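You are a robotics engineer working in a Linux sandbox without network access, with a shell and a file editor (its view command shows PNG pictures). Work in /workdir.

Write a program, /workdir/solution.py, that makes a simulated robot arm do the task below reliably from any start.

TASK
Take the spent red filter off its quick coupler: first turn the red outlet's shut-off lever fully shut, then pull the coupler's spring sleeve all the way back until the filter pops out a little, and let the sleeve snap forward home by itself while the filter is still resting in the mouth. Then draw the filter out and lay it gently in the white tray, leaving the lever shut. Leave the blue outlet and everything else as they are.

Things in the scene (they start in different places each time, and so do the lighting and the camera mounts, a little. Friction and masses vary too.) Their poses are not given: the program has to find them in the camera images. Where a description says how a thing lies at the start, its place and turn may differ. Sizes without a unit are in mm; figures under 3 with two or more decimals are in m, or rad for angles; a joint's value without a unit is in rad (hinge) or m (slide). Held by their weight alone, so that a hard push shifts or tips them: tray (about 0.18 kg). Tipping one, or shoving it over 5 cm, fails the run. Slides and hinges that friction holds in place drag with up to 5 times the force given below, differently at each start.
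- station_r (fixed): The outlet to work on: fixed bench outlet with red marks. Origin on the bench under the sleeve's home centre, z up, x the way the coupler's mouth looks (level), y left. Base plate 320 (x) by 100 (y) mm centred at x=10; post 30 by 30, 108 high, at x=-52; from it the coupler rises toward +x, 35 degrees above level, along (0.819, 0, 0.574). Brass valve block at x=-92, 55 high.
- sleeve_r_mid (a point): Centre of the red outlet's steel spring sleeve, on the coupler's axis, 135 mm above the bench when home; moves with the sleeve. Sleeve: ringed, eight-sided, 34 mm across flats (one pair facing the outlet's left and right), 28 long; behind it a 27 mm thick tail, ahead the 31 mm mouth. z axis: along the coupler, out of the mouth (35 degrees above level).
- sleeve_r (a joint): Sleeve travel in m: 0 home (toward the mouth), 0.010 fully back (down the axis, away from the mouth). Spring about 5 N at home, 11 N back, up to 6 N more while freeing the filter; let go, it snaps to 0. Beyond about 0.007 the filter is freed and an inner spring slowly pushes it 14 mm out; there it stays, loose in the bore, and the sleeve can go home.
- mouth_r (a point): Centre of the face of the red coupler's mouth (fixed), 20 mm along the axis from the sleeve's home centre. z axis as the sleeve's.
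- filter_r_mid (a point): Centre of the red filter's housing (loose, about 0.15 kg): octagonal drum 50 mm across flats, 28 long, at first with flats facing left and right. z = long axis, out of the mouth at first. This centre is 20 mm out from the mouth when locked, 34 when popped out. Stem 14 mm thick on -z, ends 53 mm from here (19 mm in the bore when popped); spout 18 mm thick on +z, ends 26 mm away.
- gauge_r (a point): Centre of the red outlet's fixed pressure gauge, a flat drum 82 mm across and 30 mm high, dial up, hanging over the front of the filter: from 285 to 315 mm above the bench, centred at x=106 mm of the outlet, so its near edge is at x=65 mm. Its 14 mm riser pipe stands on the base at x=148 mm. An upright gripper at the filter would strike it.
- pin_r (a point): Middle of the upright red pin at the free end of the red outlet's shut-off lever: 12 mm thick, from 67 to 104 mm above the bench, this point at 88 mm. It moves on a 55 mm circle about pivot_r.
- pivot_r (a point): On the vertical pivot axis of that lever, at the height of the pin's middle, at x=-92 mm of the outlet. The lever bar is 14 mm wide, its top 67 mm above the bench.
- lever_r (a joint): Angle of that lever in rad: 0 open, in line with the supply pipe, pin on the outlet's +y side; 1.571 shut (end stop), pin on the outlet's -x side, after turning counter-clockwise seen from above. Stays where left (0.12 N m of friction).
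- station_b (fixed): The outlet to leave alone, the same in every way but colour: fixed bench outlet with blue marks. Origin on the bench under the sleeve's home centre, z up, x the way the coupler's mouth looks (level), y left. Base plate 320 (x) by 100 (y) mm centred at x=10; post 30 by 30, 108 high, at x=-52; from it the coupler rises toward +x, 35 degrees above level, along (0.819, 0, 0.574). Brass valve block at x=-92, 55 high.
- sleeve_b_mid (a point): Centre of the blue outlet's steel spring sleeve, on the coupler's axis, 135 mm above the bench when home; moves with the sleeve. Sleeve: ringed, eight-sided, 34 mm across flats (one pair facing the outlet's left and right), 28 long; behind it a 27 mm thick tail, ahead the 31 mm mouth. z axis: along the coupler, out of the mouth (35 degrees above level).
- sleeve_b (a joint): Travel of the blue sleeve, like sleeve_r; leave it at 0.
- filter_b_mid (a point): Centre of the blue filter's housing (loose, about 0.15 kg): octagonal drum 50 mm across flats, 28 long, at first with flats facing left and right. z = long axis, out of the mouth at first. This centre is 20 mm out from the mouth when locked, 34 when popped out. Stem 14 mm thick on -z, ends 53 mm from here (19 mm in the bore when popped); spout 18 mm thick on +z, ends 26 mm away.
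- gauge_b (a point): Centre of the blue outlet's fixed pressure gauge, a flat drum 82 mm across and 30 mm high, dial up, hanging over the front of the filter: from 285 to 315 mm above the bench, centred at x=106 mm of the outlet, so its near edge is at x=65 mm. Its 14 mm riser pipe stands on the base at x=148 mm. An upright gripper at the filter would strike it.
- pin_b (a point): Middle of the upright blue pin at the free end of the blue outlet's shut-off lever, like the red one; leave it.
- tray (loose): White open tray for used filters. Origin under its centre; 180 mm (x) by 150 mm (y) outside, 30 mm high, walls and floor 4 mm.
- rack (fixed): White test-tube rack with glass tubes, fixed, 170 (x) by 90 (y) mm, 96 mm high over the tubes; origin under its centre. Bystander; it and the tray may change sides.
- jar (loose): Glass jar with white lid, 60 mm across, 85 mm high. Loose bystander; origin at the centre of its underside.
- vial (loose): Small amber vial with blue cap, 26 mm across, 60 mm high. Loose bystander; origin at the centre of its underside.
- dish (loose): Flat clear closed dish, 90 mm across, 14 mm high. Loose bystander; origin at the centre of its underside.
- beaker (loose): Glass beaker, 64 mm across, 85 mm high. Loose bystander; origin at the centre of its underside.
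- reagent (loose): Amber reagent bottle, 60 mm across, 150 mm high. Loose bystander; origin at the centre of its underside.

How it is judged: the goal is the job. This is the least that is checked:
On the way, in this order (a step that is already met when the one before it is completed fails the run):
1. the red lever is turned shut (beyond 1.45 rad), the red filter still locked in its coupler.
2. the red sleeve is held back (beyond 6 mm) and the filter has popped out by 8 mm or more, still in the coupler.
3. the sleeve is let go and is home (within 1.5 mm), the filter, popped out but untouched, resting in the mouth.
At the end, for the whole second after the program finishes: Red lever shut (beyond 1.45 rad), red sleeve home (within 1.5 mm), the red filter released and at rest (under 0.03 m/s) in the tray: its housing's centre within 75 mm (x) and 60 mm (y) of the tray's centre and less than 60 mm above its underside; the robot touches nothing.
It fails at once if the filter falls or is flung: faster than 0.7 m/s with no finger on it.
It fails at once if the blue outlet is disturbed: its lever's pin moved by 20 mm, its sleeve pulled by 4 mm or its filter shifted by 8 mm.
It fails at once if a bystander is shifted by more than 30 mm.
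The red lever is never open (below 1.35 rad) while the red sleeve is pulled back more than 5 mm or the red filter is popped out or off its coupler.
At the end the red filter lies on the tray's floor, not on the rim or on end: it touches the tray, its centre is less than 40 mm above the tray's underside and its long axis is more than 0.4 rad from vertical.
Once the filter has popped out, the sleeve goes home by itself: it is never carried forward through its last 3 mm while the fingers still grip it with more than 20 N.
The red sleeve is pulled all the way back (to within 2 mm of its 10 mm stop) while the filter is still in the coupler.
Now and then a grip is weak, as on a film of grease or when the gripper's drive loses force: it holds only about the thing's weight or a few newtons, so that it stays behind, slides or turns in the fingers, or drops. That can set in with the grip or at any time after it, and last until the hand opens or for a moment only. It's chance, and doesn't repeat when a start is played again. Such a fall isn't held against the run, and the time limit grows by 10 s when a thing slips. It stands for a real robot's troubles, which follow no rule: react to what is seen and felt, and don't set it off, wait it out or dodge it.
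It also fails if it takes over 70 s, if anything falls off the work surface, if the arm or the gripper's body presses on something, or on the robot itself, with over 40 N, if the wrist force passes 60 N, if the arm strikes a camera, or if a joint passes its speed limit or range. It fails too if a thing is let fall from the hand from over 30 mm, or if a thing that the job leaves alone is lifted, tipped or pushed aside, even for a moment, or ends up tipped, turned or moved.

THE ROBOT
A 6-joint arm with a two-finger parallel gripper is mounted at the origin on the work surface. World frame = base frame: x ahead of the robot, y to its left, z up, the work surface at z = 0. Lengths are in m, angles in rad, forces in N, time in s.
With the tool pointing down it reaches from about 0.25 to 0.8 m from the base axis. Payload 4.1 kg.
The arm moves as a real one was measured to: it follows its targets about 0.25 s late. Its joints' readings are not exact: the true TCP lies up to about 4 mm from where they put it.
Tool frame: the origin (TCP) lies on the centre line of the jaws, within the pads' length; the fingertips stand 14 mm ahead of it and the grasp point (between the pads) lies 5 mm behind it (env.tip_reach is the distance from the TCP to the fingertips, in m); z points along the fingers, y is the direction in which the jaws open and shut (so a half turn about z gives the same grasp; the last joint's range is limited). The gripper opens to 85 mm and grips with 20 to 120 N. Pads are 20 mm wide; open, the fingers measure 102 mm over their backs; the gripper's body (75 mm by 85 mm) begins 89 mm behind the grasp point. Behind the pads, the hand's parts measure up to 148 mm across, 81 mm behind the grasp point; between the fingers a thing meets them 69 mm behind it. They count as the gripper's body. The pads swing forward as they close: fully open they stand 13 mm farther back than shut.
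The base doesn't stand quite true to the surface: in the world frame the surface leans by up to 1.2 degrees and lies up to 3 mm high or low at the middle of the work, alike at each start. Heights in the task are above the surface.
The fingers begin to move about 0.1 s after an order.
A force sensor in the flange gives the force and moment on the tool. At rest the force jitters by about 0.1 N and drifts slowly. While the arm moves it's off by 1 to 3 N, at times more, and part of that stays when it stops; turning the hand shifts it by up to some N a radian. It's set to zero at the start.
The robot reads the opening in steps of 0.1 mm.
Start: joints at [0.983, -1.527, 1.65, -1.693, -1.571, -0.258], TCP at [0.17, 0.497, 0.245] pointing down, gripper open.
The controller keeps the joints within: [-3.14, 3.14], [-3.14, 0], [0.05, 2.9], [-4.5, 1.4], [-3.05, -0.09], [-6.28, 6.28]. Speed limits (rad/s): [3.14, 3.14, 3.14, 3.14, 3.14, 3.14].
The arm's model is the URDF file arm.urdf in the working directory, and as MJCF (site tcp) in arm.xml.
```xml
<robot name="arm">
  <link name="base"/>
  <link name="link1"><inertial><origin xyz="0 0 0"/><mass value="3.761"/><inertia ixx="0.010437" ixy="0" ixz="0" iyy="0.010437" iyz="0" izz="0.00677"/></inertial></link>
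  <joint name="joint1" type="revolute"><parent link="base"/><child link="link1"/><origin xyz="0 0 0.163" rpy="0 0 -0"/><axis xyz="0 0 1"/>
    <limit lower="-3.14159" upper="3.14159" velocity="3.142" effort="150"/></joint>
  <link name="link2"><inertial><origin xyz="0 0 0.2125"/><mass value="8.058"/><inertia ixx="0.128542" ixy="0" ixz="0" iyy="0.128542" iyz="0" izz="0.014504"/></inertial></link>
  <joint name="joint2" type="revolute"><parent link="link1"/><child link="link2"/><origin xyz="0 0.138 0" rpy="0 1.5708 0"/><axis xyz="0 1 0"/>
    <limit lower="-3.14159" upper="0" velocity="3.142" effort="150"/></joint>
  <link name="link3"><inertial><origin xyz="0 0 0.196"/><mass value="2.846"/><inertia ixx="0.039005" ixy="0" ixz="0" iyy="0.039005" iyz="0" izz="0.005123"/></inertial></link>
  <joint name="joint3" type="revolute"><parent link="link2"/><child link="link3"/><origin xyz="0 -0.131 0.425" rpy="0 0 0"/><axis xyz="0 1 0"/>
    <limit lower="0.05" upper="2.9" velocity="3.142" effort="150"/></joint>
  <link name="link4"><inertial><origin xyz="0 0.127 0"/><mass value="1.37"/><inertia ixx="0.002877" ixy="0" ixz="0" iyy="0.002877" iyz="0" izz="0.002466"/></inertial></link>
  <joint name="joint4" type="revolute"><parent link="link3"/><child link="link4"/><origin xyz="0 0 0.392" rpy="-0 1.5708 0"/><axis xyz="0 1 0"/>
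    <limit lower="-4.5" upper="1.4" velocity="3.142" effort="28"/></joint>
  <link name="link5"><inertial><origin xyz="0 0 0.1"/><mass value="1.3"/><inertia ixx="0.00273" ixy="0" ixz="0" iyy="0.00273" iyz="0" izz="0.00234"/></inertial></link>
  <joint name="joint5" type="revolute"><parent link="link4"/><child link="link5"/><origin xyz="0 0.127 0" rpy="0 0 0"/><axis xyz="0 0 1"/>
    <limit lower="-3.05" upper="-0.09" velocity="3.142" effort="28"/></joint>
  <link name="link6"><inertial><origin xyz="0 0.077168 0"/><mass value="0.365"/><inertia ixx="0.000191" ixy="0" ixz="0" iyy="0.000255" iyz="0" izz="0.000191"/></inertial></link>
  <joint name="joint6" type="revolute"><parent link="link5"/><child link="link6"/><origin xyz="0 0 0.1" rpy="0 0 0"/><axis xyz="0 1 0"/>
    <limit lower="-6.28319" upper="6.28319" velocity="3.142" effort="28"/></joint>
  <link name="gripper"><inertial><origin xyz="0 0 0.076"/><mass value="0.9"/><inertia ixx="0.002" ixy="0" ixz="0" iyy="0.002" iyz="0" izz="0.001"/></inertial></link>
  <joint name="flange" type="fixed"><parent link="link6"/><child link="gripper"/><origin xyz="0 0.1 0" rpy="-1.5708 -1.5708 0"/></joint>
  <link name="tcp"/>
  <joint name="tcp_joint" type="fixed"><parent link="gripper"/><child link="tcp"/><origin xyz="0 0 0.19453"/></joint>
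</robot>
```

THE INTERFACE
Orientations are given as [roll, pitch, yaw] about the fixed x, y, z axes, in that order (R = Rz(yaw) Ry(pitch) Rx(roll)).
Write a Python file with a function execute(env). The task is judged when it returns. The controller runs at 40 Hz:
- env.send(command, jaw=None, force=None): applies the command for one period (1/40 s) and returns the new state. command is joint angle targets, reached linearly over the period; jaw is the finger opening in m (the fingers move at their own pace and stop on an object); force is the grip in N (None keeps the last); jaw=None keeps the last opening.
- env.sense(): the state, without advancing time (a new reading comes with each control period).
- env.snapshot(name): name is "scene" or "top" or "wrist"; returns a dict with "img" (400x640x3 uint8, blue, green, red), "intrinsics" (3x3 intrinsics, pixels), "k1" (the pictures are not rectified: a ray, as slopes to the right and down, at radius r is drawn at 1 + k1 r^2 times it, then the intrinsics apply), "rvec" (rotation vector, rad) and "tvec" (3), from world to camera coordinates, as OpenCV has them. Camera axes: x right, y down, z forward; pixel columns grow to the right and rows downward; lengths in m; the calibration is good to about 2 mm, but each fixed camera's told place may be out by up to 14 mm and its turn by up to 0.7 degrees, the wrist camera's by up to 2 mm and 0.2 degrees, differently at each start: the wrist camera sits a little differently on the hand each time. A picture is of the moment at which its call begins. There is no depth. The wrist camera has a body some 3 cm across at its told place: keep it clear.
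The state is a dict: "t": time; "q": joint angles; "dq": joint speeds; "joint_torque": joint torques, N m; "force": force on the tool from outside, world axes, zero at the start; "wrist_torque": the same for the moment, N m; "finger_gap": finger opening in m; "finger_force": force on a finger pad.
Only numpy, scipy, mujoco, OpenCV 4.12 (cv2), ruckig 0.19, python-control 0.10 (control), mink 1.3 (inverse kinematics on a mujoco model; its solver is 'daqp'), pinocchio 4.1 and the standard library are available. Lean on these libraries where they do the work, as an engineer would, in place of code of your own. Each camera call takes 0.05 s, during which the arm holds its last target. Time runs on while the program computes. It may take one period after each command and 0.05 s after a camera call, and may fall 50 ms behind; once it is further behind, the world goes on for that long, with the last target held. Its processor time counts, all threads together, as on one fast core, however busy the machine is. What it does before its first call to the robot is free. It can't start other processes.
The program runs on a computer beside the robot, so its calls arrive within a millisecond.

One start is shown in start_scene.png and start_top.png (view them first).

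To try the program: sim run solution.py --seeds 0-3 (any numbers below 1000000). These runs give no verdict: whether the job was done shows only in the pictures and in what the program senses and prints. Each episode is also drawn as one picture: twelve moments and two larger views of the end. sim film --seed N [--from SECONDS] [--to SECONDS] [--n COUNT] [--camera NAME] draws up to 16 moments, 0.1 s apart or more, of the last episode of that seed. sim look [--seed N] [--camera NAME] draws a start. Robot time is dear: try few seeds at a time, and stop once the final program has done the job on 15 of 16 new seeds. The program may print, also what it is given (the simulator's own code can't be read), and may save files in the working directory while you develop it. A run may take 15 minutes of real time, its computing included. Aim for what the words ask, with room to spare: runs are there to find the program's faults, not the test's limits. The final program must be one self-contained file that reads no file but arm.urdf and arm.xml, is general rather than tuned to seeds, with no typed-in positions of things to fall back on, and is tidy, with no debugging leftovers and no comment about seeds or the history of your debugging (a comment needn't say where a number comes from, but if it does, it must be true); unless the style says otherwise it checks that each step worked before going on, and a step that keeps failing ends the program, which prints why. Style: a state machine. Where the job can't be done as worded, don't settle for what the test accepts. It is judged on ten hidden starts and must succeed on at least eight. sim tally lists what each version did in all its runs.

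```bash
cd /workdir; ls -la; cat arm.xml; sim --help; nproc
```

View /workdir/start_scene.png

View /workdir/start_top.png

```text
total 712
drwxr-xr-x  3 agent agent   4096 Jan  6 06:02 .
drwxr-xr-x 23 root  root    4096 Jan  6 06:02 ..
-rw-r--r--  1 agent agent   2854 Jan  1  1970 arm.urdf
-rw-r--r--  1 agent agent   1909 Jan  1  1970 arm.xml
drwxr-xr-x  2 agent agent   4096 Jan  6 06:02 pics
-rw-r--r--  1 agent agent 349743 Jan  1  1970 start_scene.png
-rw-r--r--  1 agent agent 352312 Jan  1  1970 start_top.png
<mujoco model="arm">
  <compiler angle="radian" eulerseq="XYZ"/>
  <worldbody>
    <body name="link1" pos="0 0 0.163" euler="0 0 -0">
      <joint name="joint1" axis="0 0 1" range="-3.14159 3.14159" armature="2.92"/>
      <inertial pos="0 0 0" mass="3.761" fullinertia="0.010437 0.010437 0.00677 0 0 0"/>
      <body name="link2" pos="0 0.138 0" euler="0 1.5708 0">
        <joint name="joint2" axis="0 1 0" range="-3.14159 0" armature="2.92"/>
        <inertial pos="0 0 0.2125" mass="8.058" fullinertia="0.128542 0.128542 0.014504 0 0 0"/>
        <body name="link3" pos="0 -0.131 0.425" euler="0 0 0">
          <joint name="joint3" axis="0 1 0" range="0.05 2.9" armature="2.59"/>
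          <inertial pos="0 0 0.196" mass="2.846" fullinertia="0.039005 0.039005 0.005123 0 0 0"/>
          <body name="link4" pos="0 0 0.392" euler="-0 1.5708 0">
            <joint name="joint4" axis="0 1 0" range="-4.5 1.4" armature="0.303"/>
            <inertial pos="0 0.127 0" mass="1.37" fullinertia="0.002877 0.002877 0.002466 0 0 0"/>
            <body name="link5" pos="0 0.127 0" euler="0 0 0">
              <joint name="joint5" axis="0 0 1" range="-3.05 -0.09" armature="0.298"/>
              <inertial pos="0 0 0.1" mass="1.3" fullinertia="0.00273 0.00273 0.00234 0 0 0"/>
              <body name="link6" pos="0 0 0.1" euler="0 0 0">
                <joint name="joint6" axis="0 1 0" range="-6.28319 6.28319" armature="0.292"/>
                <inertial pos="0 0.077168 0" mass="0.365" fullinertia="0.000191 0.000255 0.000191 0 0 0"/>
                <body name="gripper" pos="0 0.1 0" euler="-1.5708 -1.5708 0">
                  <inertial pos="0 0 0.076" mass="0.9" diaginertia="0.002 0.002 0.001"/>
                  <site name="tcp" pos="0 0 0.19453"/>
                </body>
              </body>
            </body>
          </body>
        </body>
      </body>
    </body>
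  </worldbody>
</mujoco>usage: sim [-h] {run,look,film,tally} ...

positional arguments:
  {run,look,film,tally}

options:
  -h, --help            show this help message and exit
4
```

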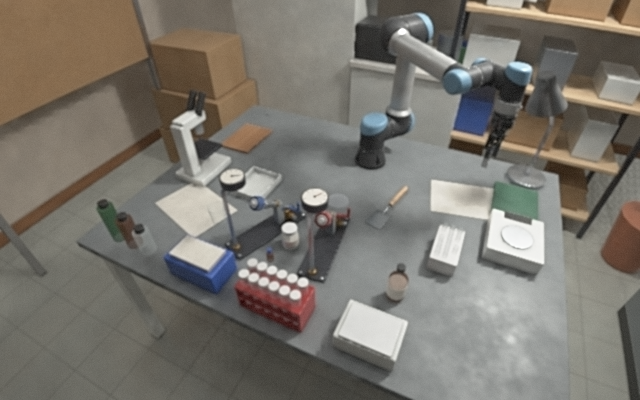

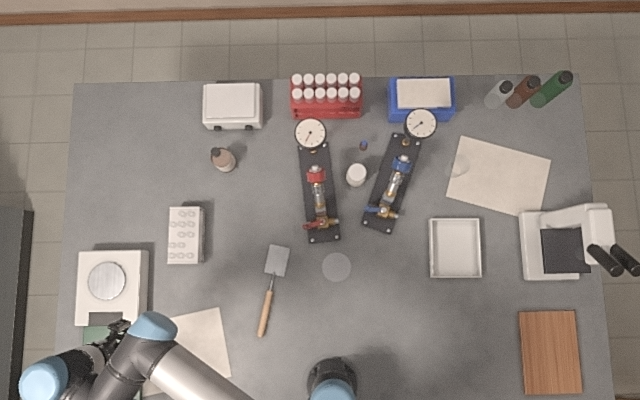

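```bash
cd /workdir; for c in run look film tally; do sim $c --help; done; ls pics; for s in 1 2 3 4 5 6; do sim look --seed $s --camera top; done; ls pics; python3 -c "import cv2,mujoco,scipy;print(cv2.__version__,mujoco.__version__,scipy.__version__)"
```

```text
usage: sim run [-h] [--seeds SEEDS] [--film] program

positional arguments:
  program

options:
  -h, --help     show this help message and exit
  --seeds SEEDS
  --film
usage: sim look [-h] [--seed SEED] [--camera CAMERA]

options:
  -h, --help       show this help message and exit
  --seed SEED
  --camera CAMERA
usage: sim film [-h] [--seed SEED] [--from START] [--to STOP] [--n N]
                [--camera CAMERA]

options:
  -h, --help       show this help message and exit
  --seed SEED
  --from START
  --to STOP
  --n N
  --camera CAMERA
usage: sim tally [-h] [program]

positional arguments:
  program

options:
  -h, --help  show this help message and exit
picture: /workdir/pics/look_1.png
picture: /workdir/pics/look_2.png
picture: /workdir/pics/look_3.png
picture: /workdir/pics/look_4.png
picture: /workdir/pics/look_5.png
picture: /workdir/pics/look_6.png
look_1.png
look_2.png
look_3.png
look_4.png
look_5.png
look_6.png
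4.12.0 3.10.0 1.16.1
```

```bash
cd /workdir; python3 -c "
import cv2,numpy as np
I=[cv2.imread(f'pics/look_{i}.png') for i in range(1,7)]
print(I[0].shape)
cv2.imwrite('m.png',np.vstack([np.hstack(I[i:i+2]) for i in (0,2,4)]))"
```

View /workdir/m.png

```text
(400, 640, 3)
```

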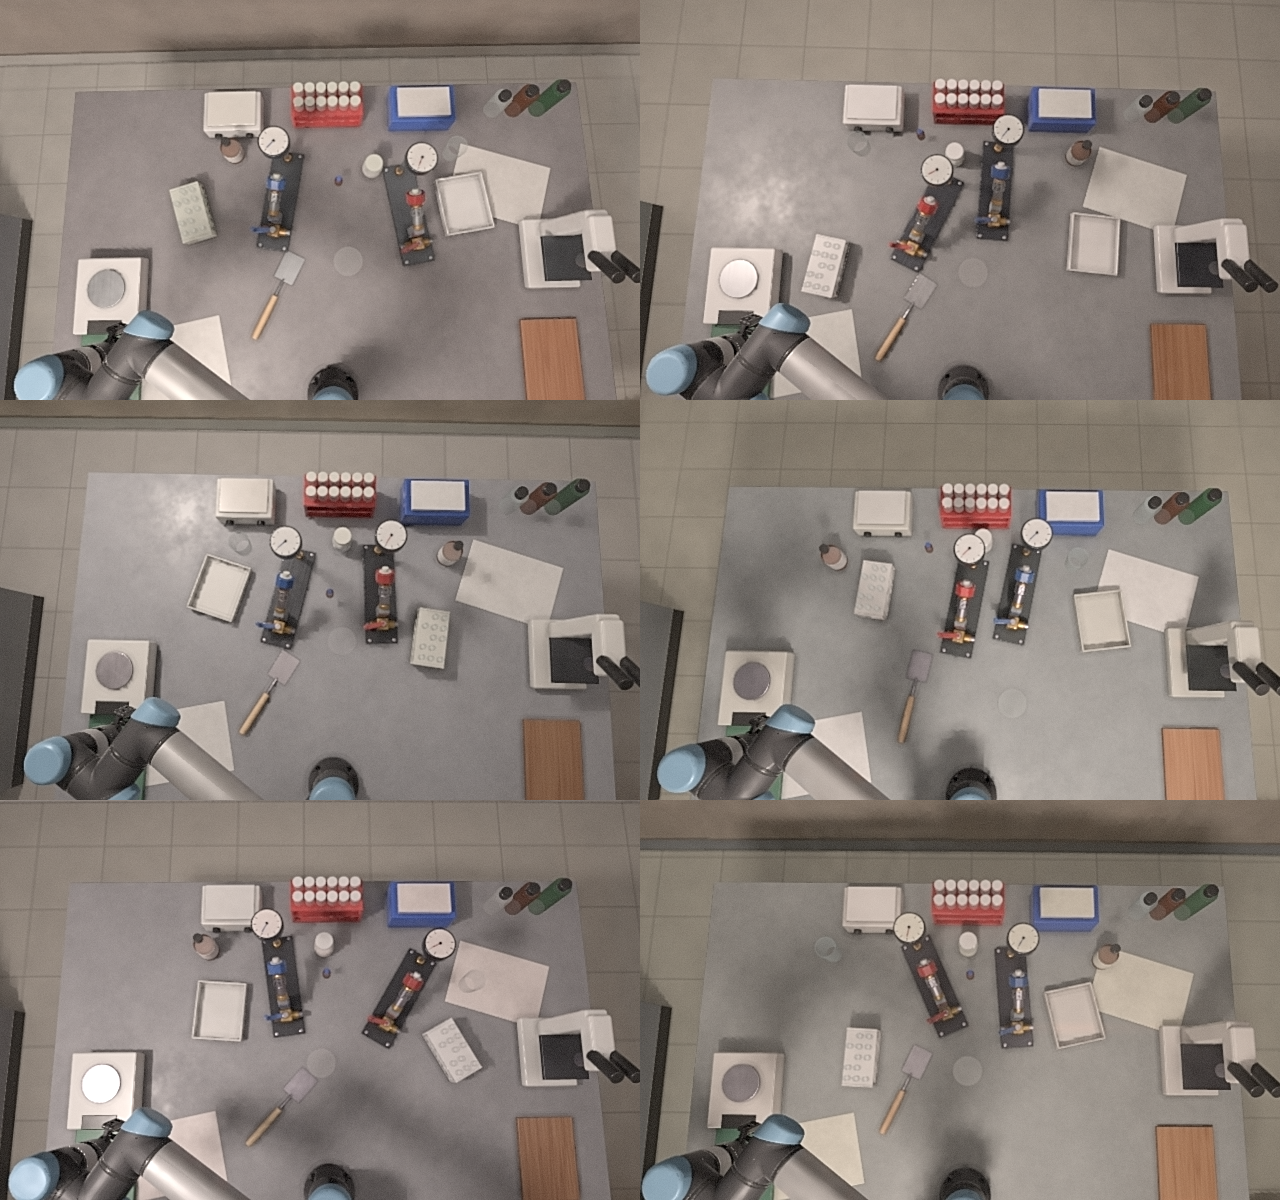

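```bash
cd /workdir; mkdir -p d; cat > probe0.py <<'E'
import numpy as np, cv2, pickle, mujoco
np.set_printoptions(precision=4,suppress=True)
def execute(env):
    s=env.sense(); print(s, env.tip_reach, [a for a in dir(env) if not a.startswith('_')])
    m=mujoco.MjModel.from_xml_path('arm.xml'); d=mujoco.MjData(m); d.qpos[:]=s['q']; mujoco.mj_kinematics(m,d)
    p=d.site('tcp').xpos; R=d.site('tcp').xmat.reshape(3,3); print(p,R)
    out={}
    for n in ('scene','top','wrist'):
        c=env.snapshot(n); out[n]=c
        Rc=cv2.Rodrigues(np.array(c['rvec']))[0]; pc=-Rc.T@np.array(c['tvec'])
        print(n,c['intrinsics'],c['k1'],pc,Rc.T)
        if n=='wrist': print('in tool',R.T@(pc-p),R.T@Rc.T)
        cv2.imwrite(f'd/p0_{n}.png',c['img'])
E
sim run probe0.py --seeds 0
```

```text
seed 0: ran (1.45 s)
  peaks (forces smoothed over 0.04 s; joint_speed as a share of its limit): {'wrist_N': 0.02, 'joint_speed': 0.0}
  printed:
    {'t': 0.0, 'q': array([ 0.9829, -1.5271,  1.6496, -1.6932, -1.5708, -0.2581]), 'dq': array([ 0.0011, -0.001 , -0.0034, -0.0003, -0.0028,  0.0004]), 'joint_torque': array([  0.3607, -25.3272, -22.9014,  -2.5686,  -0.0102,   0.0245]), 'force': array([0., 0., 0.]), 'wrist_torque': array([-0.    , -0.0006,  0.0004]), 'finger_force': 0.0, 'finger_gap': 0.085428} 0.014 ['IKError', 'send', 'sense', 'snapshot', 'tip_reach']
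    [0.17   0.4967 0.2451] [[ 0.3238  0.9461 -0.0001]
     [ 0.9461 -0.3238 -0.0001]
     [-0.0001 -0.     -1.    ]]
    scene [[352.8801   0.     322.6873]
     [  0.     352.8801 199.5433]
     [  0.       0.       1.    ]] -0.0606366917972285 [1.3459 0.3754 1.0157] [[-0.4222  0.6063 -0.6739]
     [ 0.9062  0.2996 -0.2983]
     [ 0.0211 -0.7367 -0.6759]]
    top [[423.469    0.     328.944 ]
     [  0.     423.469  203.1084]
     [  0.       0.       1.    ]] -0.012545435427737785 [ 0.3464 -0.0206  1.3146] [[-0.0129 -0.9852  0.171 ]
     [-0.9998  0.0148  0.0097]
     [-0.0121 -0.1708 -0.9852]]
    wrist [[344.6285   0.     317.5927]
     [  0.     344.6285 203.7816]
     [  0.       0.       1.    ]] -0.0493264946439166 [0.214  0.5692 0.4189] [[ 0.9458 -0.3127 -0.0873]
     [-0.3247 -0.9102 -0.2573]
     [ 0.001   0.2717 -0.9624]]
    in tool [ 0.0828  0.0181 -0.1737] [[-0.0009 -0.9624 -0.2716]
     [ 1.     -0.0011  0.0007]
     [-0.001  -0.2716  0.9624]]
1 run
```

View /workdir/d/p0_wrist.png

```bash
cd /workdir; ls pics; python3 -c "
import cv2
a=cv2.imread('start_top.png')[90:300,260:500];b=cv2.imread('start_scene.png')[140:300,190:380]
cv2.imwrite('m.png',cv2.resize(a,None,fx=5,fy=5,interpolation=cv2.INTER_CUBIC));cv2.imwrite('m2.png',cv2.resize(b,None,fx=6,fy=6,interpolation=cv2.INTER_CUBIC))"
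```

View /workdir/m.png

View /workdir/m2.png

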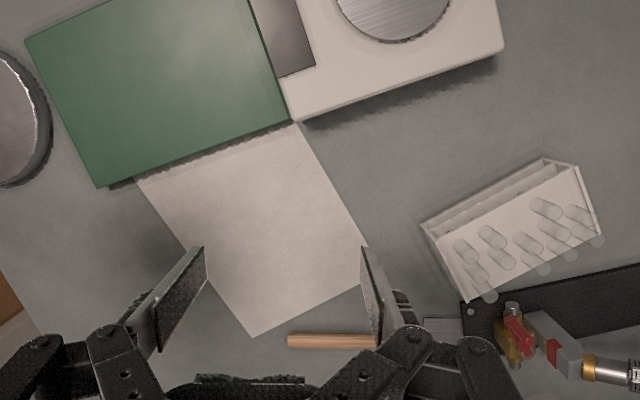

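```text
look_1.png
look_2.png
look_3.png
look_4.png
look_5.png
look_6.png
```

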